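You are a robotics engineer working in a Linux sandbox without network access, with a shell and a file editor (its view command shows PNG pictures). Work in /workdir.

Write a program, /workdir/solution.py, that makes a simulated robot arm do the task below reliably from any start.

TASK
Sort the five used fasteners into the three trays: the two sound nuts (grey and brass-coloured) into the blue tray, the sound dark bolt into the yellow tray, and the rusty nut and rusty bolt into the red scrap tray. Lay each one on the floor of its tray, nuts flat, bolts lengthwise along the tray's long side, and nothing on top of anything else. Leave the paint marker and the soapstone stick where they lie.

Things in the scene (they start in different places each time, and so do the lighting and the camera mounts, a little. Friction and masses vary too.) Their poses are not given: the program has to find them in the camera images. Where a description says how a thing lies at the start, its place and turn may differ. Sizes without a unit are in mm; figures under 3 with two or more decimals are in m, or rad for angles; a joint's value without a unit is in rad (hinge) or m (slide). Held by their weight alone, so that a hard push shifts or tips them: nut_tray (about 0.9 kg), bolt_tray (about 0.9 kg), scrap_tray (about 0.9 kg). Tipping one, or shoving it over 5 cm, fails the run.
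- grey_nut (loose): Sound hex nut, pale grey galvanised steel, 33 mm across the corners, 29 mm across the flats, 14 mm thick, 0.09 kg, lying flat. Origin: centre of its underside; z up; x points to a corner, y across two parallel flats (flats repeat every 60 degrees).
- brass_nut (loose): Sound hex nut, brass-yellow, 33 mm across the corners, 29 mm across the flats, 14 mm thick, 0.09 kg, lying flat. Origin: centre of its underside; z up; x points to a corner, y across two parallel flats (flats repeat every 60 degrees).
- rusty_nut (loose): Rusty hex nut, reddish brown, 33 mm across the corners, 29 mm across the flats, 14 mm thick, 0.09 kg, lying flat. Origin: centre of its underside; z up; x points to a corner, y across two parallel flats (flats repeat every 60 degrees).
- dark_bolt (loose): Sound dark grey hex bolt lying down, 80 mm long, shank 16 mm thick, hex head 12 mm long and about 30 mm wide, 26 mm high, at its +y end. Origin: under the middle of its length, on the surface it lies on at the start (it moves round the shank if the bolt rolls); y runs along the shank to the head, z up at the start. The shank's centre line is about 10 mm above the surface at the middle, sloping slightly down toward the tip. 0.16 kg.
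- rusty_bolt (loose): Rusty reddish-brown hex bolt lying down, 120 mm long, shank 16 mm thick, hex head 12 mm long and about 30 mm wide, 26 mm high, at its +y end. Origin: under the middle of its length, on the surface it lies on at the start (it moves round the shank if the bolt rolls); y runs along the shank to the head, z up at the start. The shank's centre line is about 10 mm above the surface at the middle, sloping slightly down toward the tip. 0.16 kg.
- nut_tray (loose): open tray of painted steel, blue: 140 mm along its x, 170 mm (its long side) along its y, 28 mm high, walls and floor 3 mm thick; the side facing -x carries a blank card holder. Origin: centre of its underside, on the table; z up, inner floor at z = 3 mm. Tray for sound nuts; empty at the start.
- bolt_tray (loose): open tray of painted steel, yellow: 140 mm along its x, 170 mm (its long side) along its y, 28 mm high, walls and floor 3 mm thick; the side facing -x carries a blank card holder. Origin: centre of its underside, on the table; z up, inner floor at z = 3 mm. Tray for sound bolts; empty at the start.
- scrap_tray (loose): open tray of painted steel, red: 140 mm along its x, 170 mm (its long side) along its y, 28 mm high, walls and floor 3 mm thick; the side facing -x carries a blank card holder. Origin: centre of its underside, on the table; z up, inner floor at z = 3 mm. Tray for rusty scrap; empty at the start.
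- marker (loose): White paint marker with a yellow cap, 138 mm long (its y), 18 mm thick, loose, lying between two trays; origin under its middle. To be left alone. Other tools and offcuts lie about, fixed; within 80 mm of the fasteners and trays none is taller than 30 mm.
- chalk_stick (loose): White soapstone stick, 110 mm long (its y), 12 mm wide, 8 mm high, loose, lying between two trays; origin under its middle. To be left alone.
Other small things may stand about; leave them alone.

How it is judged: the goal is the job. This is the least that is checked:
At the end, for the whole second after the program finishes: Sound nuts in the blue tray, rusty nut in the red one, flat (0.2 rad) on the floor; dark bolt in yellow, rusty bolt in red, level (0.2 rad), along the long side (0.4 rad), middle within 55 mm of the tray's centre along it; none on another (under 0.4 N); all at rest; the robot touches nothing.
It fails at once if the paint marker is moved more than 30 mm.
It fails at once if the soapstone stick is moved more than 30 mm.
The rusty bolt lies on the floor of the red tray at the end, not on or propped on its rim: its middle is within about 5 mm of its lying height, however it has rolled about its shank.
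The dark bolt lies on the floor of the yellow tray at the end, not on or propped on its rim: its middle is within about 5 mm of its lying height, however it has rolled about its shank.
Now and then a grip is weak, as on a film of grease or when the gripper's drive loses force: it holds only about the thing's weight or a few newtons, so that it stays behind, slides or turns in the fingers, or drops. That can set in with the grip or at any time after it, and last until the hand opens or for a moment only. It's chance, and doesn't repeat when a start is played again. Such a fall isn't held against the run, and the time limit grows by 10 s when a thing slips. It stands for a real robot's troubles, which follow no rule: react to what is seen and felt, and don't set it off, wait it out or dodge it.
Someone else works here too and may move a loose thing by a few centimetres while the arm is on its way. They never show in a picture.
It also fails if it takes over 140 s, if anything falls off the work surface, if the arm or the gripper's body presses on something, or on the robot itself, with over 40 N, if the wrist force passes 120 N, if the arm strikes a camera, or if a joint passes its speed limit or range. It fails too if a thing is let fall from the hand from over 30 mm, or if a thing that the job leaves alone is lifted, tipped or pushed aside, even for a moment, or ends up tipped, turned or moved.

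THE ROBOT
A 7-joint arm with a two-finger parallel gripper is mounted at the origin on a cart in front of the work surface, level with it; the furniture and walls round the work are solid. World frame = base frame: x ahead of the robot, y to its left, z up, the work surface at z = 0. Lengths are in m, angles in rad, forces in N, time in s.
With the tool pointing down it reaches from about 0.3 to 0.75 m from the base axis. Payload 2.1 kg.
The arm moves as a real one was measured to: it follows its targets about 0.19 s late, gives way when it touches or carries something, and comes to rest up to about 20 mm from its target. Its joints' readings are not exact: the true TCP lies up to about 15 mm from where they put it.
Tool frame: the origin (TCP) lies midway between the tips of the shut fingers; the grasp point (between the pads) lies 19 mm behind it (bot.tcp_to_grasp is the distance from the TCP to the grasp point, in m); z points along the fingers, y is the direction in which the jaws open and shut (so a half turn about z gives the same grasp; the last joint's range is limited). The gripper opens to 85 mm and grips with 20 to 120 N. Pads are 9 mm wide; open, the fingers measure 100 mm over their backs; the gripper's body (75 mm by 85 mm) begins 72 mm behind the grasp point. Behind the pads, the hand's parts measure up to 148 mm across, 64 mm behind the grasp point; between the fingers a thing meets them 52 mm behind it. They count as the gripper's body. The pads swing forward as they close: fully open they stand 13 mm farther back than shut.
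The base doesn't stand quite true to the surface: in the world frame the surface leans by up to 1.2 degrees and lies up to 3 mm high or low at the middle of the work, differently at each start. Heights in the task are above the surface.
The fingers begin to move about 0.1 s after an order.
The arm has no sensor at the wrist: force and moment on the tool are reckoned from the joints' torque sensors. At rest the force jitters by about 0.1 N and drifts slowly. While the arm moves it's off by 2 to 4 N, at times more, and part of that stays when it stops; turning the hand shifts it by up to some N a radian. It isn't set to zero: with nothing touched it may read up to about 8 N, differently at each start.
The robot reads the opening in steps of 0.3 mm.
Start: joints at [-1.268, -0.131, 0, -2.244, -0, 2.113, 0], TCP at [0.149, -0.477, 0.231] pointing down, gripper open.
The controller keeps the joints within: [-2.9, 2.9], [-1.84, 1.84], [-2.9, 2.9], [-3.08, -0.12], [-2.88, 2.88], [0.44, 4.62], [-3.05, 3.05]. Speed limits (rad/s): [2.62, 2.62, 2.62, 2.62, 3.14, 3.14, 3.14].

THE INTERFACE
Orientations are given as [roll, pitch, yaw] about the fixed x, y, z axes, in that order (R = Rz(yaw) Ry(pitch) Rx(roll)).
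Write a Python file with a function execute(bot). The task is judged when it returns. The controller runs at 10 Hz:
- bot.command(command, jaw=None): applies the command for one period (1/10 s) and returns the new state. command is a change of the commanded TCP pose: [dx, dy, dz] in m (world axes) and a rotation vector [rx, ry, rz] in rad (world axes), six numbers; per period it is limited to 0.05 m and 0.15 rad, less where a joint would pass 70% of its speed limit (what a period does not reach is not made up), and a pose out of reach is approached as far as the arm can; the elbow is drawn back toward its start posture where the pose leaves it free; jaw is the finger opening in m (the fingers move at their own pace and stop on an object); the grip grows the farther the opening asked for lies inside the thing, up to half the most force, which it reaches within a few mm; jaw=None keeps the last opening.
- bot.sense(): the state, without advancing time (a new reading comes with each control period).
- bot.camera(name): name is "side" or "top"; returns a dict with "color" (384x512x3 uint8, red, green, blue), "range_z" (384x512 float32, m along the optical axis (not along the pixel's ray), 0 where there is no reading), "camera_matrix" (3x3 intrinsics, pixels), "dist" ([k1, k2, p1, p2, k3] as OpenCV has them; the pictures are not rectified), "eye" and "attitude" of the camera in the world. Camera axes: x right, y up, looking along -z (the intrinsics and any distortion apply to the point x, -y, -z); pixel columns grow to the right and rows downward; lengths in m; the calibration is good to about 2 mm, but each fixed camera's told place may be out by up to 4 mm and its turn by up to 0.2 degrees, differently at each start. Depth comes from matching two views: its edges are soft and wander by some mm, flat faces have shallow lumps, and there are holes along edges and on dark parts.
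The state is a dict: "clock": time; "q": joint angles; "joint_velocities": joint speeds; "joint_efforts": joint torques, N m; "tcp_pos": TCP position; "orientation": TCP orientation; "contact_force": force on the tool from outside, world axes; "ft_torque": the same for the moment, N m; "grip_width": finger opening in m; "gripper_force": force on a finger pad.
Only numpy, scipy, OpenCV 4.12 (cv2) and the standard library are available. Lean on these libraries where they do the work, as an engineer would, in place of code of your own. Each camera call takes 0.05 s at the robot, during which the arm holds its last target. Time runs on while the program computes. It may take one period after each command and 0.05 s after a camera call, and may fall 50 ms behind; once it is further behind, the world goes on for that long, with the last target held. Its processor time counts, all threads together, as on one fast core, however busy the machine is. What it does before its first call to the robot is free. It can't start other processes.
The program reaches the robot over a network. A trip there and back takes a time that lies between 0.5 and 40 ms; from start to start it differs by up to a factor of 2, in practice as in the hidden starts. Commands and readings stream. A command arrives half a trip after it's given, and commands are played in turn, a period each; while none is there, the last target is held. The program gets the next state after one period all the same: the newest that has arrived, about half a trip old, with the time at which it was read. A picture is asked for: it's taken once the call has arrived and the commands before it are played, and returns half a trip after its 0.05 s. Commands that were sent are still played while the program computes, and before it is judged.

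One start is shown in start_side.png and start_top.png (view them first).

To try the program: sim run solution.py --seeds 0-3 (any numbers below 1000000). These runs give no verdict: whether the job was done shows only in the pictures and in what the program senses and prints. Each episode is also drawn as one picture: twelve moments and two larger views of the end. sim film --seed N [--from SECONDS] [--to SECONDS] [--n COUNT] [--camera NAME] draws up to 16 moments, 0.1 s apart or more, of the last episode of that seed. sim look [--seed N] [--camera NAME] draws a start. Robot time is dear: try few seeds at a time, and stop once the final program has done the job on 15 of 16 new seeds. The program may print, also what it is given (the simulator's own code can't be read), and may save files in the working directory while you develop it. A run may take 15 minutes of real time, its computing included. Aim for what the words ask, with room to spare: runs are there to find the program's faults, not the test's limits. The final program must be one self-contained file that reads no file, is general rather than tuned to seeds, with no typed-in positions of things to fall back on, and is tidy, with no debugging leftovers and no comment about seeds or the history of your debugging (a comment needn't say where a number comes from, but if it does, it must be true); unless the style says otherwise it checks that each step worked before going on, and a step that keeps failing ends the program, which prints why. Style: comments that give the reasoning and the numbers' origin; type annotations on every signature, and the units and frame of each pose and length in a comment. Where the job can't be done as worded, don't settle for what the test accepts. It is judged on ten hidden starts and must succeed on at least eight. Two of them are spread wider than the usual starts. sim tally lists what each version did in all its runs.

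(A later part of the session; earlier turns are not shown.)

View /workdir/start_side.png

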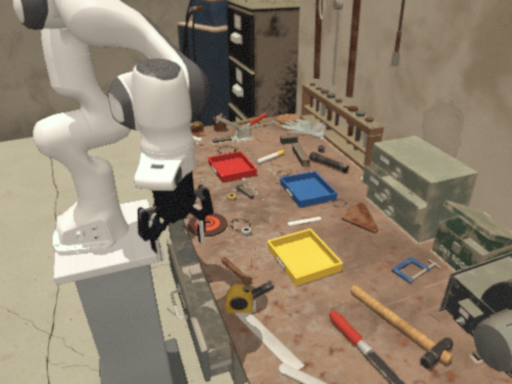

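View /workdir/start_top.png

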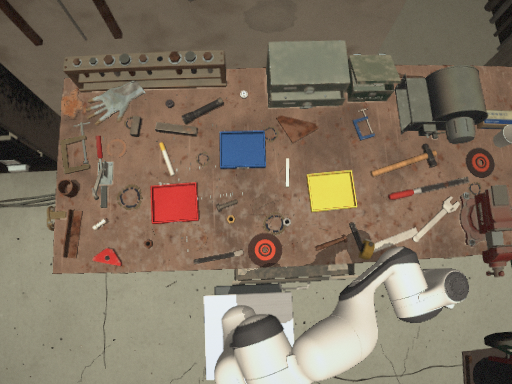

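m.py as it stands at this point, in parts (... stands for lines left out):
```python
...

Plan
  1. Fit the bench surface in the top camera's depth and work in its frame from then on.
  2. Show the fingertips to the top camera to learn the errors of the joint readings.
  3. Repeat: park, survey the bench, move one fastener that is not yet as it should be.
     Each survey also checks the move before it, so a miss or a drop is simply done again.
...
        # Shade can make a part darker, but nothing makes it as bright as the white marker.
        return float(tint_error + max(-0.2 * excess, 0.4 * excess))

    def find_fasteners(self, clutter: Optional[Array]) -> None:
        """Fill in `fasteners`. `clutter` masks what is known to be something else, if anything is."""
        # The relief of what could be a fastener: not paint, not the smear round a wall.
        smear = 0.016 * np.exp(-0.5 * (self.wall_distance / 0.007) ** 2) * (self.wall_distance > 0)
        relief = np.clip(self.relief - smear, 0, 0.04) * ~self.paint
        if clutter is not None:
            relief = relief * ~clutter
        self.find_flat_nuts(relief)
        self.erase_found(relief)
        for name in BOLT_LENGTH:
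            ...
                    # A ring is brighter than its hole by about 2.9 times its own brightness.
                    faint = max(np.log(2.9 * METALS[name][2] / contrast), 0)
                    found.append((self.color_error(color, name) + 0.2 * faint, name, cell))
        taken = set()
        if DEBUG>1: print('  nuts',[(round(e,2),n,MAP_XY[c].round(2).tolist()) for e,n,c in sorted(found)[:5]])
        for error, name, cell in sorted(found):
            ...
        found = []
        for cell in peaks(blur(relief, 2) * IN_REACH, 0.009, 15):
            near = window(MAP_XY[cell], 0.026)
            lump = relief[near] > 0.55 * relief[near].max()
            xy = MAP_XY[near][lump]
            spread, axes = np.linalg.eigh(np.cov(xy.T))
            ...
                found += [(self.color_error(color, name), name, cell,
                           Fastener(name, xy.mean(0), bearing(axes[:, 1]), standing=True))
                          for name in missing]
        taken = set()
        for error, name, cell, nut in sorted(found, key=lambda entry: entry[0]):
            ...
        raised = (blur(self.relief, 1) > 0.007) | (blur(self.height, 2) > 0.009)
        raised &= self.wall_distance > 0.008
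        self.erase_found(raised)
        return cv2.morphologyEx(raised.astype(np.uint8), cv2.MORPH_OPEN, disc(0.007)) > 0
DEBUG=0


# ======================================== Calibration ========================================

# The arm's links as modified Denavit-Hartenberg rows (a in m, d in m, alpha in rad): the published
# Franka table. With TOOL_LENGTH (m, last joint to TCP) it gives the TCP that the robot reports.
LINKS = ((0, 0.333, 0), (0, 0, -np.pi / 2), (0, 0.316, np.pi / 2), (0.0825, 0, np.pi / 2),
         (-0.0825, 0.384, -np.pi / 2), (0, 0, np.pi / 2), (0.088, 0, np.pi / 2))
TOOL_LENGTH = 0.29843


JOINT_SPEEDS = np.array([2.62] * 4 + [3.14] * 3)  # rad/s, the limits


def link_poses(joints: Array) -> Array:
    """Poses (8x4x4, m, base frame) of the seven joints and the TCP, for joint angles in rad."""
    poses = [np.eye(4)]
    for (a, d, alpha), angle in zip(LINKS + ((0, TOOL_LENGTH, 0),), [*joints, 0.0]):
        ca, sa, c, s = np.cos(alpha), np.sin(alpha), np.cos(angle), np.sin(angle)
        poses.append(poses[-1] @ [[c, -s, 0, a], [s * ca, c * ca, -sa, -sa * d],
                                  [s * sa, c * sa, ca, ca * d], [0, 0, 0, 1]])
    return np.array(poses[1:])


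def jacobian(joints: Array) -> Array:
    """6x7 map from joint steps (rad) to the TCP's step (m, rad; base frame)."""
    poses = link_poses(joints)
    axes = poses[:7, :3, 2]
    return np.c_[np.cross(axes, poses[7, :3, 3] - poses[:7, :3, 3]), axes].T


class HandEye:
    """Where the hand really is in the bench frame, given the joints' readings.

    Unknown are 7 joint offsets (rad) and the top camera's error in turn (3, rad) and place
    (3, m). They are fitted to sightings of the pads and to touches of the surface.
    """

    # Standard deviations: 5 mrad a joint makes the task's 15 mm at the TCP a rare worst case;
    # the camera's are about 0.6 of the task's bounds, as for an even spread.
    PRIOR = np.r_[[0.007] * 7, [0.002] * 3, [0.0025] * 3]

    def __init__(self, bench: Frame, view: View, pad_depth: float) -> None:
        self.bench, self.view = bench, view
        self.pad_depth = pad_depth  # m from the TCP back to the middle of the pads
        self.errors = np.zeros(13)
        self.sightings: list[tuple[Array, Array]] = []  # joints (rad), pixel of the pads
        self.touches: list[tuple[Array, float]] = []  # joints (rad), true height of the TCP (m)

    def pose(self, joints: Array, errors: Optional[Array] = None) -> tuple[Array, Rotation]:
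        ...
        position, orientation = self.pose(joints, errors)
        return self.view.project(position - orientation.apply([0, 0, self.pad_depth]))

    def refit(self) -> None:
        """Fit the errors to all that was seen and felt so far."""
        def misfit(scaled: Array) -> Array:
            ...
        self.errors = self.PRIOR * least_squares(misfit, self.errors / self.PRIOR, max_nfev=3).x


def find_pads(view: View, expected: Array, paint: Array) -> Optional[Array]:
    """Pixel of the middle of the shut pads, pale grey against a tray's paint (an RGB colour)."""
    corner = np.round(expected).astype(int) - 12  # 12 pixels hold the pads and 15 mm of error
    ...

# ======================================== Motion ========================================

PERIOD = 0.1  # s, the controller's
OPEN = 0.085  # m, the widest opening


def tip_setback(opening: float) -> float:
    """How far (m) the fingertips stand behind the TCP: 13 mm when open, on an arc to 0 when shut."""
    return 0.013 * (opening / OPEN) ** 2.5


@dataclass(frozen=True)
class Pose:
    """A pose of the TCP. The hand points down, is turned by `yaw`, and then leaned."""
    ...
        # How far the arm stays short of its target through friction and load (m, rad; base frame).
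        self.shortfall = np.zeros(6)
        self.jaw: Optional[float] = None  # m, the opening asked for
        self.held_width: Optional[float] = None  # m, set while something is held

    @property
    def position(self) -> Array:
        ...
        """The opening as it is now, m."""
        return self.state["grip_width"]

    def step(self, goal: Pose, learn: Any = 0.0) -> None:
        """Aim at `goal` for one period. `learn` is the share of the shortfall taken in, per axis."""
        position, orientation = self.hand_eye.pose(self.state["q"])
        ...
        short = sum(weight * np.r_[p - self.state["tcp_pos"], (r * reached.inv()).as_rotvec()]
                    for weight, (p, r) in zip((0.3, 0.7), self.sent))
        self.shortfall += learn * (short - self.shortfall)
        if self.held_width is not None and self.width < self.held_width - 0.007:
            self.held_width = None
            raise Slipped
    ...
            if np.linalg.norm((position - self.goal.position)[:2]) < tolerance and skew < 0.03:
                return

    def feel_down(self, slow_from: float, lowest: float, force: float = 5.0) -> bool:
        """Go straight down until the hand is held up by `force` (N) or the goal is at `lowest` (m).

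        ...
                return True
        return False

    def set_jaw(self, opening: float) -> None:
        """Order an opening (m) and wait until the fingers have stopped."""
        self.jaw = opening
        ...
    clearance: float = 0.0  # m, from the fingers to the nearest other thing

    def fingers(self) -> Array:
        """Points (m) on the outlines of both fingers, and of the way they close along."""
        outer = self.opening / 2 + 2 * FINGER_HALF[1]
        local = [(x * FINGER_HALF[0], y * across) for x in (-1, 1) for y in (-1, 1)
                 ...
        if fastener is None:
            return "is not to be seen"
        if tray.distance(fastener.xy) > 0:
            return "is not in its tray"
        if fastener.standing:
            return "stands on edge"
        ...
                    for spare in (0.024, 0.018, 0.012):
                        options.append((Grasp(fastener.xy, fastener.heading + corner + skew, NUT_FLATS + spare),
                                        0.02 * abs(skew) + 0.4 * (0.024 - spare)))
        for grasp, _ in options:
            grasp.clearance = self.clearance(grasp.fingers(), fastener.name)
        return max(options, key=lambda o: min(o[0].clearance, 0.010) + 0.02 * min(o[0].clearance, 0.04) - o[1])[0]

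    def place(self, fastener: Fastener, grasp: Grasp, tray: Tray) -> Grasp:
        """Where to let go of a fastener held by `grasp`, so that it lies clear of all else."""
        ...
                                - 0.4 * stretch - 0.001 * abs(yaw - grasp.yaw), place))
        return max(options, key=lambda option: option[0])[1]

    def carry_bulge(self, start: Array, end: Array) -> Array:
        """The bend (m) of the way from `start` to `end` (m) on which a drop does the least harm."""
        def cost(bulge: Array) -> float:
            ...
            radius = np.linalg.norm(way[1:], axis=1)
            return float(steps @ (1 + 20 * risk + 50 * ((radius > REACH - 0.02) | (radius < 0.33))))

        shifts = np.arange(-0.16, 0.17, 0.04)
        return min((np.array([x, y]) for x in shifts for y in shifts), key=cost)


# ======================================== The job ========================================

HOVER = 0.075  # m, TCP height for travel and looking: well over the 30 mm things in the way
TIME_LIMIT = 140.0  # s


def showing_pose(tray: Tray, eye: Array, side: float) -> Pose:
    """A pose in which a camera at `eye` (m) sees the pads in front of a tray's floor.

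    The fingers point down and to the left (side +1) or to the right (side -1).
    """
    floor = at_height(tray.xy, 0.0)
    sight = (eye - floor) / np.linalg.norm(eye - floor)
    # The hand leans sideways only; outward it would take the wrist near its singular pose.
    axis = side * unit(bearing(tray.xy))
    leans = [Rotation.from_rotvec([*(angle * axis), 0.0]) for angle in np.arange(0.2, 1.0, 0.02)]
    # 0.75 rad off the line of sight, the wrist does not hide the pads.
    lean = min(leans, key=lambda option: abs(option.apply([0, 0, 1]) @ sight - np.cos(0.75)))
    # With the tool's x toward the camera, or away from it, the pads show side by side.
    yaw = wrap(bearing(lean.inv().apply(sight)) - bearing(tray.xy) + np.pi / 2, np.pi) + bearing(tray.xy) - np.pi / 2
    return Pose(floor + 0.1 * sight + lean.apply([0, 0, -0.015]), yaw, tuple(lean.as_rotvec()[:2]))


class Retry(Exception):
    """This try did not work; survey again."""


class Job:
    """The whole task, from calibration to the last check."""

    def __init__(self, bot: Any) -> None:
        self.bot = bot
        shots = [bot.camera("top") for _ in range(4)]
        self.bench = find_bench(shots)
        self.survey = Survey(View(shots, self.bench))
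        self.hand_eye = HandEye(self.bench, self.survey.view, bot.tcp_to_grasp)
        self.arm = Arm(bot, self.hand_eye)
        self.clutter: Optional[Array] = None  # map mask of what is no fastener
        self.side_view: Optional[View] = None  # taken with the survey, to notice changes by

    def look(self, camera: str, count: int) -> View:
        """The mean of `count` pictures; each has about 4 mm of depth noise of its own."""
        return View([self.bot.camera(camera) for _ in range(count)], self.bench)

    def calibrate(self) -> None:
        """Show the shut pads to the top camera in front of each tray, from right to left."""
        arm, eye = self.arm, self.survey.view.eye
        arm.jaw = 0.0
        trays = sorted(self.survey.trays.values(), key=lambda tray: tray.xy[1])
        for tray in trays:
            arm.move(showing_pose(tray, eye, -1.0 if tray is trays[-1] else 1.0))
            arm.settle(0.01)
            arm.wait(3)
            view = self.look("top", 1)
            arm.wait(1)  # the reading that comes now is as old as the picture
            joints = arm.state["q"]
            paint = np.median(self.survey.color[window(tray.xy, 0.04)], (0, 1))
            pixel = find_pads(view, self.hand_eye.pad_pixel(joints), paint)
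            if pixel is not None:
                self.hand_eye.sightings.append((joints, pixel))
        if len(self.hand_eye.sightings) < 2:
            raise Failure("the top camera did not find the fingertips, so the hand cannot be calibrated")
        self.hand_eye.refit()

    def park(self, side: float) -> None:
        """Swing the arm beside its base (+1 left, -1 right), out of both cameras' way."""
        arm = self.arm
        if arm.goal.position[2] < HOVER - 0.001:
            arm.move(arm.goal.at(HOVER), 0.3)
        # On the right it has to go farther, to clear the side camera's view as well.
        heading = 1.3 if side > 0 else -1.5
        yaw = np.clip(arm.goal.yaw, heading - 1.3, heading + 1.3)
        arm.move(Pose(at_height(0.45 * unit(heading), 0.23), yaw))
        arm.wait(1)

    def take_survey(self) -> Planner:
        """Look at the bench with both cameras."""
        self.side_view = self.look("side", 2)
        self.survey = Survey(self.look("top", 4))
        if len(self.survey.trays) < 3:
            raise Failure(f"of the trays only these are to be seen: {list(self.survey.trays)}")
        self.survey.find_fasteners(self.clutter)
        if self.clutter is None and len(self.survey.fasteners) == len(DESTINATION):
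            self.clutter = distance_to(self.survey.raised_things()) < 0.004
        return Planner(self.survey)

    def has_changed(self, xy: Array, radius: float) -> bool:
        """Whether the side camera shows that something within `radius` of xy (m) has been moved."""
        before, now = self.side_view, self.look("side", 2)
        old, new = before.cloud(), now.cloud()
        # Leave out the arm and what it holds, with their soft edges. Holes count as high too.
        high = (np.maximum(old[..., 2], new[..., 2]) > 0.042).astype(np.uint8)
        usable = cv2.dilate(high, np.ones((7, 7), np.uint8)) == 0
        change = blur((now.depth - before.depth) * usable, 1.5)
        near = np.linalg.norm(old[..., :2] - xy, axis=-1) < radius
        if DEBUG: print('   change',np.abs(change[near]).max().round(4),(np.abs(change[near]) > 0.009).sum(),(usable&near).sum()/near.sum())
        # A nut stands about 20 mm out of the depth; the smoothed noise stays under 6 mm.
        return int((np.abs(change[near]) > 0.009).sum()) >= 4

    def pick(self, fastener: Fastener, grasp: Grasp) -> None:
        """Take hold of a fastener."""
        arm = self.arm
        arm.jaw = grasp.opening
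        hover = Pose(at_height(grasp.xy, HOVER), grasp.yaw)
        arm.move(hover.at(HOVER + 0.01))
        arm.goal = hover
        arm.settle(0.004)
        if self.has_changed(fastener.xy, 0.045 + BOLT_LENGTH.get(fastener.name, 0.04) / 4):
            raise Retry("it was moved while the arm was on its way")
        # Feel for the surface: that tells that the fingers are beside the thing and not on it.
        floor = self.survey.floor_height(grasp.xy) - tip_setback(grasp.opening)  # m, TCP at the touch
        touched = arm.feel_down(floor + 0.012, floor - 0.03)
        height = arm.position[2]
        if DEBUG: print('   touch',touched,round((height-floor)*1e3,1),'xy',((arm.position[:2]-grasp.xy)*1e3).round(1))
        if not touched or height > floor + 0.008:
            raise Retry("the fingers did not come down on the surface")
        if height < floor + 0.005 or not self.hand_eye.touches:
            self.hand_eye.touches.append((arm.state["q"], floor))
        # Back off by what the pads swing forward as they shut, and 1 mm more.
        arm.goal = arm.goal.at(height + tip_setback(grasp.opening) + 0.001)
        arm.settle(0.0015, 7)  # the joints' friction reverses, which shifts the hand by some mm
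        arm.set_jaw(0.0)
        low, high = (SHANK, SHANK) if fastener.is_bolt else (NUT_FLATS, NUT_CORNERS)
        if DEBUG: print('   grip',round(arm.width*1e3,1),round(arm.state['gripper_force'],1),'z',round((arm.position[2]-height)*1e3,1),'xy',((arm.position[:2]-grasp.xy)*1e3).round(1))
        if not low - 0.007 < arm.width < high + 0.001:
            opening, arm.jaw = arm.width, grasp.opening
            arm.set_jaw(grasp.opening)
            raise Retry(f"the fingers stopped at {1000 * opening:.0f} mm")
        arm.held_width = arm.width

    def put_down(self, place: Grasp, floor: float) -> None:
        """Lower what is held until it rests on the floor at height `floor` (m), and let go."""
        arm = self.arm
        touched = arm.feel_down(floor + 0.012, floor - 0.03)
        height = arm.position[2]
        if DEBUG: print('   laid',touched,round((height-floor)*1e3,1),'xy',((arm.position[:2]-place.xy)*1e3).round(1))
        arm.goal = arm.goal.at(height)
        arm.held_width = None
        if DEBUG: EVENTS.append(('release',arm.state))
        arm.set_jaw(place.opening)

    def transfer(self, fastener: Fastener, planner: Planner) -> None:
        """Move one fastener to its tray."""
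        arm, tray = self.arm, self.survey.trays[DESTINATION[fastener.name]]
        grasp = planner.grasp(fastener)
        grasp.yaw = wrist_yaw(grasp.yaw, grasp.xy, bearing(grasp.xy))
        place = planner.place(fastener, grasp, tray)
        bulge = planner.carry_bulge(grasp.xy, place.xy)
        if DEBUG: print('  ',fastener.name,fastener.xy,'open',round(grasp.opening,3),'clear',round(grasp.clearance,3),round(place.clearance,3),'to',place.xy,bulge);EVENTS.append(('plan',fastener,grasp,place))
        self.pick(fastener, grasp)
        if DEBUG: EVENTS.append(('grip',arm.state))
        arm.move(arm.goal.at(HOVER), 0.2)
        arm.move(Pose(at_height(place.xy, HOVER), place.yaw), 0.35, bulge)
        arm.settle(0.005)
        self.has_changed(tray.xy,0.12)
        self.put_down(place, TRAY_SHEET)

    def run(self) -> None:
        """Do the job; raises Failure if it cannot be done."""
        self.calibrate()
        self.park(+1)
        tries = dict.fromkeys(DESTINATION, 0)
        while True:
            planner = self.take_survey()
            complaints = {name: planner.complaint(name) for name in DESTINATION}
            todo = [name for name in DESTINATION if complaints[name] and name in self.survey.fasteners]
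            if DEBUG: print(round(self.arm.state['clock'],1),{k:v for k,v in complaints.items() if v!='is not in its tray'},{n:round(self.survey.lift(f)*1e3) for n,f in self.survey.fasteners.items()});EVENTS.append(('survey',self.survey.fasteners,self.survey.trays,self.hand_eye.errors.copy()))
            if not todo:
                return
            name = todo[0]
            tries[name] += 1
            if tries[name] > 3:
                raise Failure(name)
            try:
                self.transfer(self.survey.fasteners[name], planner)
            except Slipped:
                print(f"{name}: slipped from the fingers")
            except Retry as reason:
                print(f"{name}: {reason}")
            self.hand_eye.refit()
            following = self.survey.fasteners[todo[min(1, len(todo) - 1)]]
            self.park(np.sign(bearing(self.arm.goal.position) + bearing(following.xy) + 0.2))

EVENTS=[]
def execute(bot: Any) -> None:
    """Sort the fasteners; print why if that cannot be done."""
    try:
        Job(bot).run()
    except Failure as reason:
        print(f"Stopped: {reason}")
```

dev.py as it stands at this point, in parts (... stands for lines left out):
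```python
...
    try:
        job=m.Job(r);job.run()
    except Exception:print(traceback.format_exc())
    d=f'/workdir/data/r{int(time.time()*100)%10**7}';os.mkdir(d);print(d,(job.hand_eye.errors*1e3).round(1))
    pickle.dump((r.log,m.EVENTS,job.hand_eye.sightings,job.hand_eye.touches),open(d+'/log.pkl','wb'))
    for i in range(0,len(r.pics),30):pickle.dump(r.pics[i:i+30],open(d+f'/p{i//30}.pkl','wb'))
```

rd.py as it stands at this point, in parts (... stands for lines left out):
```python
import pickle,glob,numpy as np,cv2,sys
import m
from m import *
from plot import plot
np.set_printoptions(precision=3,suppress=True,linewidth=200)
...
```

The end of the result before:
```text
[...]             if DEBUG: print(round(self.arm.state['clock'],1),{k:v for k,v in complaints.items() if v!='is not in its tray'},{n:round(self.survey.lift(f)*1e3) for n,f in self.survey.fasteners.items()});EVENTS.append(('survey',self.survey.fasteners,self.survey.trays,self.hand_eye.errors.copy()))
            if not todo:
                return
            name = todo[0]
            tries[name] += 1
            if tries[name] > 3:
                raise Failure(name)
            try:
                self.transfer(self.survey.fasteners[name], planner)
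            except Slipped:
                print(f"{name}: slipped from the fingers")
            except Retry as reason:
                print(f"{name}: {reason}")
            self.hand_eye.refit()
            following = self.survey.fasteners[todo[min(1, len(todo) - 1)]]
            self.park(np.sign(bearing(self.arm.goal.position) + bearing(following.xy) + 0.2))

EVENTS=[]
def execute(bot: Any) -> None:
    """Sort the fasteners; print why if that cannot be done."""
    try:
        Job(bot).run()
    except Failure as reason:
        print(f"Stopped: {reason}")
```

```bash
cd /workdir; python3 - <<'E'
import re
s=open('m.py').read()
s=s[:s.index("# ======================================== The job")]
s='\n'.join(l for l in s.split('\n') if 'DEBUG' not in l)
def rep(a,b):
    global s
    assert s.count(a)==1,(s.count(a),a);s=s.replace(a,b)
def between(a,b,new):
    global s
    i=s.index(a);j=s.index(b,i);s=s[:i]+new+s[j:]
rep("2. Show the fingertips to the top camera to learn the errors of the joint readings.","2. Show the fingertips to the top camera and touch the surface, to learn where the hand really is.")
between("    def find_fasteners(","        self.find_flat_nuts(relief)",'''    def find_fasteners(self, clutter: Optional[Array]) -> None:
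        """Fill in `fasteners`. `clutter` is an earlier survey's `clutter_heights`, if there is one."""
        # The relief of what could be a fastener: not paint, not the smear round a wall.
        smear = 0.016 * np.exp(-0.5 * (self.wall_distance / 0.007) ** 2) * (self.wall_distance > 0)
        relief = np.clip(self.relief - smear, 0, 0.04) * ~self.paint
        if clutter is not None:
            relief = relief * (blur(self.height, 1.5) > clutter)
''')
between("            lump = relief[near] > 0.55","        taken = set()",'''            raised = relief[near] > 0.4 * relief[near].max()
            tint = hue(self.color[near]) - hue(self.bench_color)
            for name in missing:
                # Colour gives a sharper outline than depth: take what is more metal than bench.
                lump = raised & (np.linalg.norm(tint - METALS[name][:2], axis=-1)
                                 < np.linalg.norm(tint, axis=-1))
                # From above it is 33 by 14 mm: 115 cells, spread by 9.5 mm along its length.
                if lump.sum() < 50:
                    continue
                xy = MAP_XY[near][lump]
                spread, axes = np.linalg.eigh(np.cov(xy.T))
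                if np.sqrt(spread[1]) < 0.012:
                    error = self.color_error(np.median(self.color[near][lump], 0), name)
                    nut = Fastener(name, xy.mean(0), bearing(axes[:, 1]), standing=True)
                    found.append((error, name, cell, nut))
''')
rep('''        return cv2.morphologyEx(raised.astype(np.uint8), cv2.MORPH_OPEN, disc(0.007)) > 0
''','''        return cv2.morphologyEx(raised.astype(np.uint8), cv2.MORPH_OPEN, disc(0.007)) > 0

    def clutter_heights(self) -> Array:
        """Map layer: the height (m) that a thing must exceed to be more than the clutter seen now."""
        clutter = distance_to(self.raised_things()) < 0.004
        # The depth's edges wander by a cell or two, and its heights by up to 5 mm.
        return np.where(clutter, cv2.dilate(blur(self.height, 1.5), disc(0.008)) + 0.005, -1.0)


def compare(before: View, now: View, xy: Array, radius: float) -> tuple[Array, Array]:
    """Pixel masks for comparing two side views: what both show clearly, and what is near xy (m)."""
    old, new = before.cloud(), now.cloud()
    # Leave out the arm and what it holds, with their soft edges. Holes count as high too.
    high = (np.maximum(old[..., 2], new[..., 2]) > 0.042).astype(np.uint8)
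    clear = cv2.dilate(high, np.ones((7, 7), np.uint8)) == 0
    return clear, clear & (np.linalg.norm(old[..., :2] - xy, axis=-1) < radius)


def things_moved(before: View, now: View, xy: Array, radius: float) -> bool:
    """Whether something on the bench within `radius` of xy (m) moved between two side views."""
    clear, near = compare(before, now, xy, radius)
    deeper = (now.depth - before.depth) * clear
    deeper -= clear * blur(deeper, 6) / np.maximum(blur(clear, 6), 1e-3)  # less the depth's lumps
    deeper = blur(deeper, 1.3) / np.maximum(before.depth, 0.5) ** 2  # noise grows as range squared
    tint = np.linalg.norm(blur((hue(now.color) - hue(before.color)) * clear[..., None], 1), axis=-1)
    # The arm's shadow changes only the hue, and noise only the depth. In recorded views their
    # product stayed under 1e-4, and passed 8e-4 where a fastener had gone.
    return int((np.abs(deeper * tint)[near] > 3e-4).sum()) >= 4


def tray_moved(before: View, now: View, tray: Tray, paint: str) -> bool:
    """Whether the outline of a tray's paint shifted between two side views."""
    near = compare(before, now, tray.xy, 0.16)[1]
    changed = (paint_masks(before.color)[paint] ^ paint_masks(now.color)[paint]) & near
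    # Shadows shift the outline by one pixel at most; 10 mm of movement shifts it by two or more.
    return int(cv2.erode(changed.astype(np.uint8), np.ones((2, 2), np.uint8)).sum()) > 15
''')
between("    # Standard deviations: 5 mrad","    def __init__(self, bench",'''    # Standard deviations. 7 mrad a joint comes to about 8 mm at the TCP, half the task's bound.
    # The camera's are about 0.6 of the task's bounds, and more in z for the depth's own error.
    PRIOR = np.r_[[0.007] * 7, [0.002] * 3, 0.0025, 0.0025, 0.005]

''')
between("    def refit(self)","def find_pads(",'''    def refit(self) -> float:
        """Fit the errors to all that was seen and felt; returns the worst sighting's misfit (pixels)."""
        def seen(errors: Array) -> Array:
            return np.ravel([self.pad_pixel(joints, errors) - pixel for joints, pixel in self.sightings])

        def misfit(scaled: Array) -> Array:
            errors = scaled * self.PRIOR
            felt = np.array([self.pose(joints, errors)[0][2] for joints in self.touches])
            # A sighting is good to about a third of a pixel, a touch to about 1 mm.
            return np.r_[scaled, seen(errors) / 0.33, felt / 0.001]

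        self.errors = self.PRIOR * least_squares(misfit, np.zeros(13), max_nfev=5).x
        return float(np.abs(seen(self.errors)).max())


''')
rep("list[tuple[Array, float]] = []  # joints (rad), true height of the TCP (m)","list[Array] = []  # joints (rad) with the shut fingertips on the surface")
rep("PERIOD = 0.1  # s, the controller's\nOPEN = 0.085  # m, the widest opening\n","PERIOD = 0.1  # s, the controller's\nPAD_GIVE = 0.004  # m; gripped with the full 60 N, a thing reads this much thinner than it is\n")
between("def tip_setback","@dataclass(frozen=True)","")
rep("        self.held_width: Optional[float] = None  # m, set while something is held\n","        self.holding = False\n")
between("        if self.held_width is not None and","    def wait(",'''        if self.holding and self.width < 0.004:  # a held shank, the thinnest thing, reads 12 mm
            self.holding = False
            raise Slipped

''')
rep('''    def step(self, goal: Pose''','''    @property
    def grip_is_firm(self) -> bool:
        """Whether the pads press with at least half of the 60 N that shutting them asks for."""
        return self.state["gripper_force"] > 30

    def step(self, goal: Pose''')
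between("    def feel_down(","    def set_jaw(",'''    def lower(self, height: float, slow_from: float) -> bool:
        """Go straight down to `height` (m), creeping below `slow_from` (m).

        Stops early and returns True if the hand is held up.
        """
        learn = np.array([0.4, 0.4, 0.2, 0.3, 0.3, 0.3])
        forces = [self.state["contact_force"][2]] * 6
        waited = 0
        while waited < 3 or (waited < 10 and self.position[2] > height + 0.001):
            z = self.goal.position[2]
            waited += z <= height
            # 0.1 m/s, easing to 0.03 m/s, at which the lag makes a touch of about 15 N.
            self.step(self.goal.at(max(z - np.clip(0.4 * (z - slow_from), 0.003, 0.010), height)), learn)
            forces.append(self.state["contact_force"][2])
            # The force on the tool jitters by 2 N on the way. Empty open pads read 0 until they touch.
            pads_touch = not self.holding and self.width > 0.01 and self.state["gripper_force"] > 1
            if pads_touch or forces[-1] - np.median(forces[:-2][-10:]) > 5:
                self.goal = self.goal.at(self.position[2])
                return True
        return False

    def press_level(self, height: float) -> None:
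        """Press a held bolt that stands on one end until the TCP is down at `height` (m).

        With the grip eased, the pads are a hinge. A steep bolt does not slide, but pushes the
        hand away from its foot; giving way to that push tips it until it does.
        """
        home, along = self.goal.position[:2], unit(self.goal.yaw)
        self.goal = self.goal.at(self.position[2] + 0.006)
        self.wait(4)
        unloaded = self.state["contact_force"]
        self.jaw = SHANK - 0.001  # about 15 N
        z, shift = self.goal.position[2], 0.0
        for _ in range(70):
            left = self.position[2] - height
            if left < 0.003 and abs(shift) < 0.003:
                break
            force = self.state["contact_force"] - unloaded
            z -= np.clip(0.0004 * (12 - force[2]), -0.002, 0.003)  # toward 12 N, at up to 0.03 m/s
            if left > 0.032:
                shift += np.clip(0.0015 * force[:2] @ along, -0.004, 0.004) * (force[2] > 5)
            else:
                shift -= np.clip(shift, -0.004, 0.004)  # shallow enough to slide back into place
            shift = np.clip(shift, -0.04, 0.04)
            self.step(Pose(at_height(home + shift * along, z), self.goal.yaw))
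        self.goal = self.goal.at(self.position[2])
        self.jaw = 0.0

''')
rep('''"""Points (m) on the outlines of both fingers, and of the way they close along."""''','''"""Points (m) on the outlines of both fingers."""''')
rep('''        for grasp, _ in options:
            grasp.clearance = self.clearance(grasp.fingers(), fastener.name)
        return max(options, key=lambda o: min(o[0].clearance, 0.010) + 0.02 * min(o[0].clearance, 0.04) - o[1])[0]
''','''
        def merit(option: tuple[Grasp, float]) -> float:
            # 10 mm covers the errors of sight and hand; more only settles a tie.
            grasp, penalty = option
            return min(grasp.clearance, 0.010) + 0.02 * min(grasp.clearance, 0.04) - penalty

        for grasp, _ in options:
            grasp.clearance = self.clearance(grasp.fingers(), fastener.name)
            grasp.yaw = wrist_yaw(grasp.yaw, grasp.xy, bearing(grasp.xy))
        return max(options, key=merit)[0]
''')
between("    def carry_bulge(","        shifts = np.arange(",'''    def push(self, nut: Fastener) -> tuple[Array, Array]:
        """Where (m) the shut fingertips start and end a push that topples a standing nut."""
        def room(direction: Array) -> float:
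            # The fingers come down 25 mm behind it, and it lands up to 45 mm ahead.
            line = np.outer(np.linspace(-0.033, 0.045, 14), direction)
            return self.clearance(nut.xy + line, nut.name)

        direction = max(unit(nut.heading + np.radians([90, 65, 115, -90, -65, -115])),
                        key=lambda option: min(room(option), 0.015) - 0.02 * abs(option @ unit(nut.heading)))
        return nut.xy - 0.025 * direction, nut.xy + 0.004 * direction

    def open_spot(self) -> Array:
        """A bare place (m) to touch the surface at, as near the middle of the work as can be."""
        middle = 0.75 * np.mean([tray.xy for tray in self.survey.trays.values()], 0)
        # 70 mm of room is safe even if a neighbour is moved by a few centimetres meanwhile.
        room = np.minimum.reduce([self.to_things, self.to_edge, self.survey.wall_distance]).clip(max=0.07)
        merit = room - 0.1 * np.linalg.norm(MAP_XY - middle, axis=-1)
        return MAP_XY[np.unravel_index(merit.argmax(), merit.shape)]

    def carry_bulge(self, start: Array, end: Array) -> Array:
        """The bend (m) of the way from `start` to `end` (m) on which a drop does the least harm."""
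        others = [tray for tray in self.survey.trays.values() if tray.distance(end) > 0]

        def cost(bulge: Array) -> float:
            way = swing(start, end, np.linspace(0, 1, 30), bulge)
            steps, way = np.linalg.norm(np.diff(way, axis=0), axis=1), way[1:]
            # A bolt reaches 70 mm from the fingers, and may roll a little on landing.
            harm = sum(np.clip(1 - read_map(layer, way) / 0.09, 0, 1) ** 2
                       for layer in (self.to_white, self.to_edge))
            awkward = sum(tray.distance(way) < 0.02 for tray in others)  # hard to fetch from there
            radius = np.linalg.norm(way, axis=1)
            strained = (radius > REACH - 0.02) | (radius < 0.33)
            return float(steps @ (1 + 20 * harm + 3 * awkward + 50 * strained))

''')
s+='''# ======================================== The job ========================================

HOVER = 0.075  # m, TCP height for travel and looking: well over the 30 mm things in the way
BOLT_HOVER = 0.10  # m; a bolt that turns in the fingers hangs 60 mm below them and still clears
GRIP_HEIGHT = 0.0025  # m, TCP over the floor for a grip: low, but by more than the height's error
MOST_TRIES = 5  # per fastener


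def showing_pose(tray: Tray, eye: Array, side: float) -> Pose:
    """A pose in which a camera at `eye` (m) sees the pads in front of a tray's floor.

    The fingers point down and to the left (side +1) or to the right (side -1).
    """
    floor = at_height(tray.xy, 0.0)
    sight = (eye - floor) / np.linalg.norm(eye - floor)
    # The hand leans sideways only; outward it would take the wrist near its singular pose.
    axis = side * unit(bearing(tray.xy))
    leans = [Rotation.from_rotvec([*(angle * axis), 0.0]) for angle in np.arange(0.2, 1.0, 0.02)]
    # 0.75 rad off the line of sight, the wrist does not hide the pads.
    lean = min(leans, key=lambda option: abs(option.apply([0, 0, 1]) @ sight - np.cos(0.75)))
    # With the tool's x toward the camera, or away from it, the pads show side by side.
    sideways = bearing(tray.xy) - np.pi / 2
    yaw = sideways + wrap(bearing(lean.inv().apply(sight)) - sideways, np.pi)
    return Pose(floor + 0.1 * sight + lean.apply([0, 0, -0.015]), yaw, tuple(lean.as_rotvec()[:2]))


class Retry(Exception):
    """This try did not work; survey again."""


class Job:
    """The whole task, from calibration to the last check."""

    def __init__(self, bot: Any) -> None:
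        self.bot = bot
        shots = [bot.camera("top") for _ in range(4)]
        self.bench = find_bench(shots)
        self.survey = Survey(View(shots, self.bench))
        self.planner = Planner(self.survey)
        self.side_view = self.look("side", 1)  # taken with each survey, to notice changes by
        self.clutter: Optional[Array] = None  # heights (m) of what is known to be no fastener
        self.hand_eye = HandEye(self.bench, self.survey.view, bot.tcp_to_grasp)
        self.arm = Arm(bot, self.hand_eye)

    # ---- Looking ----

    def look(self, camera: str, count: int) -> View:
        """The mean of `count` pictures; each has about 4 mm of depth noise of its own."""
        return View([self.bot.camera(camera) for _ in range(count)], self.bench)

    def take_survey(self) -> None:
        """Look at the bench with both cameras."""
        self.side_view = self.look("side", 2)
        self.survey = Survey(self.look("top", 4))
        self.survey.find_fasteners(self.clutter)
        if self.clutter is None and len(self.survey.fasteners) == len(DESTINATION):
            self.clutter = self.survey.clutter_heights()
        self.planner = Planner(self.survey)

    def require_trays(self, paints: Any) -> None:
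        """Make sure that the survey shows the trays with these paints."""
        for paint in paints:
            if paint not in self.survey.trays:
                raise Failure(f"the {paint} tray is not to be seen")

    def rise(self, height: float = HOVER) -> None:
        """Go straight up to `height` (m) if the hand is lower."""
        if self.arm.goal.position[2] < height - 0.001:
            self.arm.move(self.arm.goal.at(height), 0.25)

    def park(self, side: float) -> None:
        """Swing the empty hand beside the base (side +1 left, -1 right), out of the cameras' way."""
        self.rise()
        heading = 1.3 if side > 0 else -1.5  # farther on the right, where the side camera is
        yaw = np.clip(self.arm.goal.yaw, heading - 1.3, heading + 1.3)
        self.arm.move(Pose(at_height(0.45 * unit(heading), 0.23), yaw))
        self.arm.wait(1)

    # ---- Calibrating ----

    def show_pads(self, tray: Tray, side: float) -> None:
        """Add a sighting of the shut pads, with a tray's paint as the backdrop."""
        arm = self.arm
        arm.move(showing_pose(tray, self.survey.view.eye, side))
        arm.settle(0.01)
        arm.wait(3)  # until it is still
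        view = self.look("top", 1)
        arm.wait(1)  # the reading that comes now is about as old as the picture
        paint = np.median(self.survey.color[window(tray.xy, 0.04)], (0, 1))
        pixel = find_pads(view, self.hand_eye.pad_pixel(arm.state["q"]), paint)
        if pixel is not None:
            self.hand_eye.sightings.append((arm.state["q"], pixel))

    def touch_surface(self) -> None:
        """Add a touch of the bare bench with the shut fingertips."""
        arm, spot = self.arm, self.planner.open_spot()
        arm.move(Pose(at_height(spot, HOVER), bearing(spot) - np.pi / 2))
        arm.wait(2)
        # Until now the height may be out by the arm's 15 mm and the camera's 4 mm.
        if not arm.lower(-0.025, 0.018):
            raise Failure("the fingertips did not meet the surface where the camera shows it")
        self.hand_eye.touches.append(arm.state["q"])
        self.rise()

    def calibrate(self) -> None:
        """Learn the hand's errors on one sweep from right to left."""
        self.require_trays(DESTINATION.values())
        right, middle, left = sorted(self.survey.trays.values(), key=lambda tray: tray.xy[1])
        self.arm.jaw = 0.0
        self.show_pads(right, +1)
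        self.show_pads(middle, +1)
        self.touch_surface()
        self.show_pads(left, -1)  # leaning both ways tells the wrist's errors from the others
        if len(self.hand_eye.sightings) < 2:
            raise Failure("the top camera did not find the fingertips")
        if self.hand_eye.refit() > 1.5:
            raise Failure("the sightings of the fingertips do not agree with each other")

    # ---- Handling ----

    def approach(self, fastener: Fastener, xy: Array, yaw: float) -> None:
        """Hover over xy (m) at `yaw` (rad), and check that all round the fastener is as surveyed."""
        self.arm.move(Pose(at_height(xy, HOVER), yaw))
        self.arm.settle(0.004)
        # The arm now hides it from the top camera, but the side camera sees under the hand.
        radius = 0.075 if fastener.is_bolt else 0.055  # m: the thing and the room for the fingers
        if things_moved(self.side_view, self.look("side", 2), fastener.xy, radius):
            raise Retry("something was moved while the arm was on its way")

    def pick(self, fastener: Fastener, grasp: Grasp) -> None:
        """Take hold of a fastener."""
        arm = self.arm
        if read_map(self.planner.to_white, grasp.fingers()).min() < 0.001:
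            raise Retry("the fingers would touch what is to be left alone")
        arm.jaw = grasp.opening
        self.approach(fastener, grasp.xy, grasp.yaw)
        height = self.survey.floor_height(grasp.xy) + GRIP_HEIGHT
        # Stopping short of the floor keeps the hand in place: backing off from a touch reverses
        # the joints' friction, which shifts it by about 5 mm.
        if arm.lower(height, height + 0.004):
            if arm.position[2] > height + max(self.survey.lift(fastener), 0) + 0.002:
                raise Retry("a finger came down on something")
        thinnest, thickest = (SHANK, SHANK) if fastener.is_bolt else (NUT_FLATS, NUT_CORNERS)
        arm.set_jaw(0.0)
        width = arm.width
        # A weak grip lacks the pads' give, so it reads the full thickness.
        fits = thinnest - PAD_GIVE - 0.003 < width < thickest + 0.001
        if not (fits and arm.grip_is_firm):
            arm.set_jaw(grasp.opening)
            raise Retry("the grip is weak" if fits else f"the fingers stopped at {1000 * width:.0f} mm")
        arm.holding = True

    def put_down(self, fastener: Fastener, place: Grasp) -> bool:
        """Lower what is held onto the floor below and let go; False if something keeps it up."""
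        arm = self.arm
        height = self.survey.floor_height(place.xy) + GRIP_HEIGHT  # m, the TCP as the thing lands
        if not arm.lower(height - 0.02, height + 0.01):
            return False
        if fastener.is_bolt and arm.position[2] > height + 0.010:
            arm.press_level(height)
        # A thing that slid or turned in the fingers lands up to 18 mm early; on a rim it is 25 mm.
        if arm.position[2] > height + 0.018:
            return False
        arm.holding = False
        arm.set_jaw(place.opening)
        return True

    def transfer(self, fastener: Fastener, grasp: Grasp) -> None:
        """Move one fastener to its tray."""
        arm, paint = self.arm, DESTINATION[fastener.name]
        hover = BOLT_HOVER if fastener.is_bolt else HOVER
        place = self.planner.place(fastener, grasp, self.survey.trays[paint])
        bulge = self.planner.carry_bulge(grasp.xy, place.xy)
        self.pick(fastener, grasp)
        self.rise(hover)
        if not arm.grip_is_firm and self.put_down(fastener, grasp):
            raise Retry("the grip weakened, so it was laid down again")
        for _ in range(3):
            self.rise(hover)
            arm.move(Pose(at_height(place.xy, hover), place.yaw), 0.35, bulge)
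            arm.settle(0.005)
            in_place = not tray_moved(self.side_view, self.look("side", 1), self.survey.trays[paint], paint)
            if in_place and self.put_down(fastener, place):
                return
            # Look again from aside. The loaded hand stays over the bench, in case it loses its hold.
            self.rise(hover)
            heading = bearing(place.xy) - 0.65 * np.sign(place.xy[1])
            aside = 0.45 * unit(heading)
            arm.move(Pose(at_height(aside, hover), np.clip(place.yaw, heading - 2.4, heading + 2.4)),
                     0.35, self.planner.carry_bulge(place.xy, aside))
            arm.wait(2)
            self.take_survey()
            self.require_trays([paint])
            place = self.planner.place(fastener, grasp, self.survey.trays[paint])
            bulge = self.planner.carry_bulge(aside, place.xy)
        raise Failure(f"{fastener.name} cannot be laid on the floor of the {paint} tray")

    def topple(self, nut: Fastener) -> None:
        """Push a standing nut over, so that it lies flat."""
        arm = self.arm
        start, end = self.planner.push(nut)
        arm.jaw = 0.0
        self.approach(nut, start, wrist_yaw(bearing(end - start), start, bearing(start)))
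        # Pushed at 22 of its 29 mm, it tips rather than slides if the friction is over 7/22.
        height = self.survey.floor_height(nut.xy) + 0.022
        if arm.lower(height, height + 0.004):
            raise Retry("the fingers came down on something")
        arm.move(Pose(at_height(end, height), arm.goal.yaw), 0.08)
        arm.settle(0.003, 5)

    # ---- The whole ----

    def attend_to(self, names: list[str], tries: dict[str, int]) -> None:
        """Make one try on the first of the named fasteners that is easy to get at."""
        def difficulty(name: str) -> tuple[bool, bool]:
            # What is hemmed in or keeps failing waits: moving the others may make room for it.
            return tries[name] >= 3, grasps[name].clearance < 0.004

        grasps = {name: self.planner.grasp(self.survey.fasteners[name]) for name in names}
        fastener = self.survey.fasteners[min(names, key=difficulty)]
        tries[fastener.name] += 1
        try:
            if fastener.standing:
                self.topple(fastener)
            else:
                self.transfer(fastener, grasps[fastener.name])
        except Slipped:
            print(f"{fastener.name}: it slipped from the fingers")
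        except Retry as reason:
            print(f"{fastener.name}: {reason}")

    def run(self) -> None:
        """Do the job; raises Failure if it cannot be done."""
        self.calibrate()
        tries = dict.fromkeys(DESTINATION, 0)
        side, idle_surveys = 1.0, 0
        while True:
            self.park(side)
            self.take_survey()
            self.require_trays(DESTINATION.values())
            complaints = {name: why for name in DESTINATION if (why := self.planner.complaint(name))}
            if not complaints:
                return
            names = [name for name in complaints
                     if name in self.survey.fasteners and tries[name] < MOST_TRIES]
            if names:
                self.attend_to(names, tries)
                # Park on the side that is more on the way to what comes next.
                following = self.survey.fasteners[names[:2][-1]].xy
                side = 1.0 if bearing(self.arm.goal.position) + bearing(following) > -0.2 else -1.0
            elif idle_surveys < 2:
                # What is missing may be hidden by the parked arm or by its shadow.
                side, idle_surveys = -side, idle_surveys + 1
            else:
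                raise Failure("; ".join(f"{name} {why} after {tries[name]} tries"
                                        for name, why in complaints.items()))


def execute(bot: Any) -> None:
    """Sort the fasteners; print why if that cannot be done."""
    try:
        Job(bot).run()
    except Failure as reason:
        print(f"Stopped: {reason}")
    else:
        print("All five fasteners lie in their trays.")
'''
rep("        inward = None","") if 0 else None
open('solution.py','w').write(s)
E
cat > harness.py <<'E'
"""Development harness: records a run of solution.py and prints what it measured."""
import sys,os,pickle,traceback,time
sys.path.insert(0,'/workdir');sys.dont_write_bytecode=True
import numpy as np
import solution as m
np.set_printoptions(precision=3,suppress=True,linewidth=200)
EV=[]
class Rec:
    def __init__(s,b):s.b=b;s.log=[];s.pics=[];s.tcp_to_grasp=b.tcp_to_grasp
    def sense(s):return s.b.sense()
    def command(s,c,jaw=None):
        r=s.b.command(c,jaw);s.log.append((np.array(c),jaw,r));return r
    def camera(s,n):
        r=s.b.camera(n);s.pics.append((n,len(s.log),r));return r
class Job(m.Job):
    def t(s):return f"{s.arm.state['clock']:5.1f}"
    def calibrate(s):
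        super().calibrate();print(s.t(),'cal',len(s.hand_eye.sightings),round(s.hand_eye.refit(),2),(s.hand_eye.errors*1e3).round(1))
    def take_survey(s):
        super().take_survey();EV.append(('survey',s.survey.fasteners,s.survey.trays,s.hand_eye.errors.copy()))
        if len(s.survey.trays)==3:
            c={n:s.planner.complaint(n) for n in m.DESTINATION};c={k:v for k,v in c.items() if v not in(None,'is not in its tray')}
            if c:print(s.t(),c)
    def pick(s,f,g):
        EV.append(('plan',f,g,g));print(s.t(),f.name,f.xy,'open',round(g.opening*1e3),'clear',round(g.clearance*1e3),end=' ')
        super().pick(f,g);a=s.arm;EV.append(('grip',a.state))
        print('| w',round(a.width*1e3,1),'err',((a.position-np.r_[g.xy,0])*1e3).round(1),end=' ')
    def put_down(s,f,p):
        r=super().put_down(f,p);a=s.arm;EV.append(('release',a.state))
        print('| laid',r,'clear',round(p.clearance*1e3),((a.position-np.r_[p.xy,.003])*1e3).round(1));return r
def run(bot,J=Job):
    r=Rec(bot);job=None
    try:
        job=J(r);job.run();print('DONE')
    except Exception:print(traceback.format_exc())
    d=f'/workdir/data/r{int(time.time()*100)%10**7}';os.mkdir(d);print(d)
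    pickle.dump((r.log,EV,job.hand_eye.sightings,job.hand_eye.touches),open(d+'/log.pkl','wb'))
    for i in range(0,len(r.pics),30):pickle.dump(r.pics[i:i+30],open(d+f'/p{i//30}.pkl','wb'))
E
cat > dev.py <<'E'
import sys;sys.path.insert(0,'/workdir');sys.dont_write_bytecode=True
import harness
def execute(bot):harness.run(bot)
E
sed -i 's/^import m$/import m as old, solution as m/; s/^from m import \*/from solution import */' rd.py
python3 - <<'E'
from rd import *
# offline: tray_moved on recorded null pairs, and on pictures shifted as by a 10-20 mm move
import copy
for d in('r2436529','r2463350','r2468232','r2467400'):
    log,ev,si,to,pics=load('data/'+d);T=groups(pics,'top');F=find_bench(T[0]);S=groups(pics,'side');ks=list(S);sv=[k for k in ks if k in T]
    plans=[e for e in ev if e[0]=='plan'];trays=[e for e in ev if e[0]=='survey'][0][2];o=[]
    for j,p in enumerate(plans):
        mid=[k for k in ks if sv[j]<k<sv[j+1]]
        if len(mid)>1:
            b=View(S[sv[j]],F);n=View(S[mid[1]][:1],F);pt=DESTINATION[p[1].name];r=[]
            for sh in((0,0),(2,0),(0,3)):
                near=compare(b,n,trays[pt].xy,.16)[1];ch=(np.roll(paint_masks(b.color)[pt],sh,(0,1))^paint_masks(n.color)[pt])&near
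                r.append(int(cv2.erode(ch.astype('u1'),np.ones((2,2),'u1')).sum()))
            o.append((pt,r))
    print(o)
E
sim run dev.py --seeds 4-6
```

```text
[('red', [0, 35, 42]), ('yellow', [0, 14, 26]), ('red', [0, 30, 48]), ('blue', [0, 21, 56]), ('blue', [0, 30, 72])]
[('red', [0, 40, 65]), ('yellow', [0, 19, 8]), ('red', [0, 28, 88]), ('blue', [0, 38, 32]), ('blue', [0, 23, 34])]
[('red', [0, 21, 29]), ('yellow', [0, 17, 40]), ('red', [0, 35, 37]), ('blue', [0, 23, 74]), ('blue', [0, 53, 72])]
[('red', [0, 27, 29]), ('yellow', [0, 18, 32]), ('red', [0, 24, 103]), ('blue', [0, 11, 12]), ('blue', [0, 15, 15])]
seed 4: ran (91.92 s, 1.58 s of it while the program computed)
  peaks (forces smoothed over 0.04 s; joint_speed as a share of its limit): {'wrist_N': 13.98, 'joint_speed': 0.56}
  printed:
     11.3 cal 3 0.41 [ -0.    4.6  10.5   2.2  11.   12.8  -0.   -0.5   2.4   0.1  -2.4  -0.6 -10.8]
     13.5 rusty_bolt [ 0.34  -0.254] open 44 clear 118 | w 11.9 err [1.6 0.  2.6] | laid True clear 22 [1.1 0.2 2.9]
     29.6 dark_bolt [0.421 0.106] open 44 clear 59 | w 11.9 err [1.1 1.  2.7] | laid True clear 40 [ 2.8 -0.   2.8]
     43.8 rusty_nut [ 0.518 -0.196] open 53 clear 46 | w 25.0 err [ 0.6 -1.7  3.8] | laid True clear 14 [2.5 1.1 5.9]
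     58.2 grey_nut [ 0.516 -0.053] open 53 clear 21 | w 25.3 err [1.8 1.7 3.4] | laid True clear 32 [ 2.  -1.2  2.2]
     73.2 brass_nut [0.333 0.342] open 53 clear 97 | w 25.0 err [0.7 0.1 3.7] | laid True clear 32 [ 1.5 -1.3  1.7]
    DONE
    /workdir/data/r2618177
seed 5: ran (87.42 s, 1.57 s of it while the program computed)
  peaks (forces smoothed over 0.04 s; joint_speed as a share of its limit): {'wrist_N': 15.92, 'joint_speed': 0.54}
  printed:
     10.8 cal 3 0.43 [ 1.9  1.4 10.1  0.  10.4  8.9  0.  -1.2  1.3  0.3 -1.4 -1.1 -4.1]
     12.9 rusty_bolt [0.396 0.193] open 44 clear 43 | w 11.9 err [0.9 0.8 3.3] | laid True clear 22 [3.5 0.5 3.7]
     26.2 dark_bolt [0.538 0.112] open 44 clear 58 | w 11.9 err [ 2.6 -1.7  3.2] | laid True clear 40 [0.4 1.4 3.2]
     40.8 rusty_nut [ 0.539 -0.03 ] open 53 clear 83 | w 25.0 err [2.5 1.8 3.7] | laid True clear 15 [2.3 1.  3.3]
     53.5 grey_nut [0.432 0.075] open 53 clear 107 | w 25.0 err [ 1.6 -0.6  3.3] | laid True clear 32 [1.3 1.  2.8]
     66.2 brass_nut [ 0.447 -0.399] open 53 clear 34 | w 25.3 err [ 1.  -1.2  3.5] | laid True clear 32 [1.3 0.7 1.7]
    DONE
    /workdir/data/r2617218
seed 6: ran (89.3 s, 1.89 s of it while the program computed)
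  peaks (forces smoothed over 0.04 s; joint_speed as a share of its limit): {'wrist_N': 16.48, 'joint_speed': 0.53}
  printed:
     11.3 cal 3 0.37 [ 3.1  3.1  9.   5.7 11.3  7.1 -0.  -1.5  0.4  0.4 -0.2 -1.4 -4.4]
     13.6 rusty_bolt [0.396 0.279] open 44 clear 115 | w 11.9 err [-0.3  0.5  2.5] | laid True clear 22 [ 0.8 -0.6  1.2]
     29.8 dark_bolt [ 0.488 -0.119] open 44 clear 34 | w 11.9 err [ 0.7 -1.4  2.6] | laid True clear 40 [1.  0.5 3.3]
     45.0 rusty_nut [ 0.452 -0.042] open 53 clear 62 | w 25.0 err [2.  0.9 2.9] | laid True clear 17 [ 1.  -0.7  1.2]
     58.4 grey_nut [0.47  0.098] open 53 clear 51 | w 25.3 err [ 1.3 -1.1  2.2] | laid True clear 32 [ 1.4 -1.3  1.9]
     73.3 brass_nut [ 0.435 -0.266] open 53 clear 40 | w 25.0 err [ 1.2 -1.6  3.1] | laid True clear 32 [2.3 0.2 0.7]
    DONE
    /workdir/data/r2617659
seed 4 drawn, picture: /workdir/pics/film_26_4.png
seed 5 drawn, picture: /workdir/pics/film_26_5.png
seed 6 drawn, picture: /workdir/pics/film_26_6.png
3 run
```

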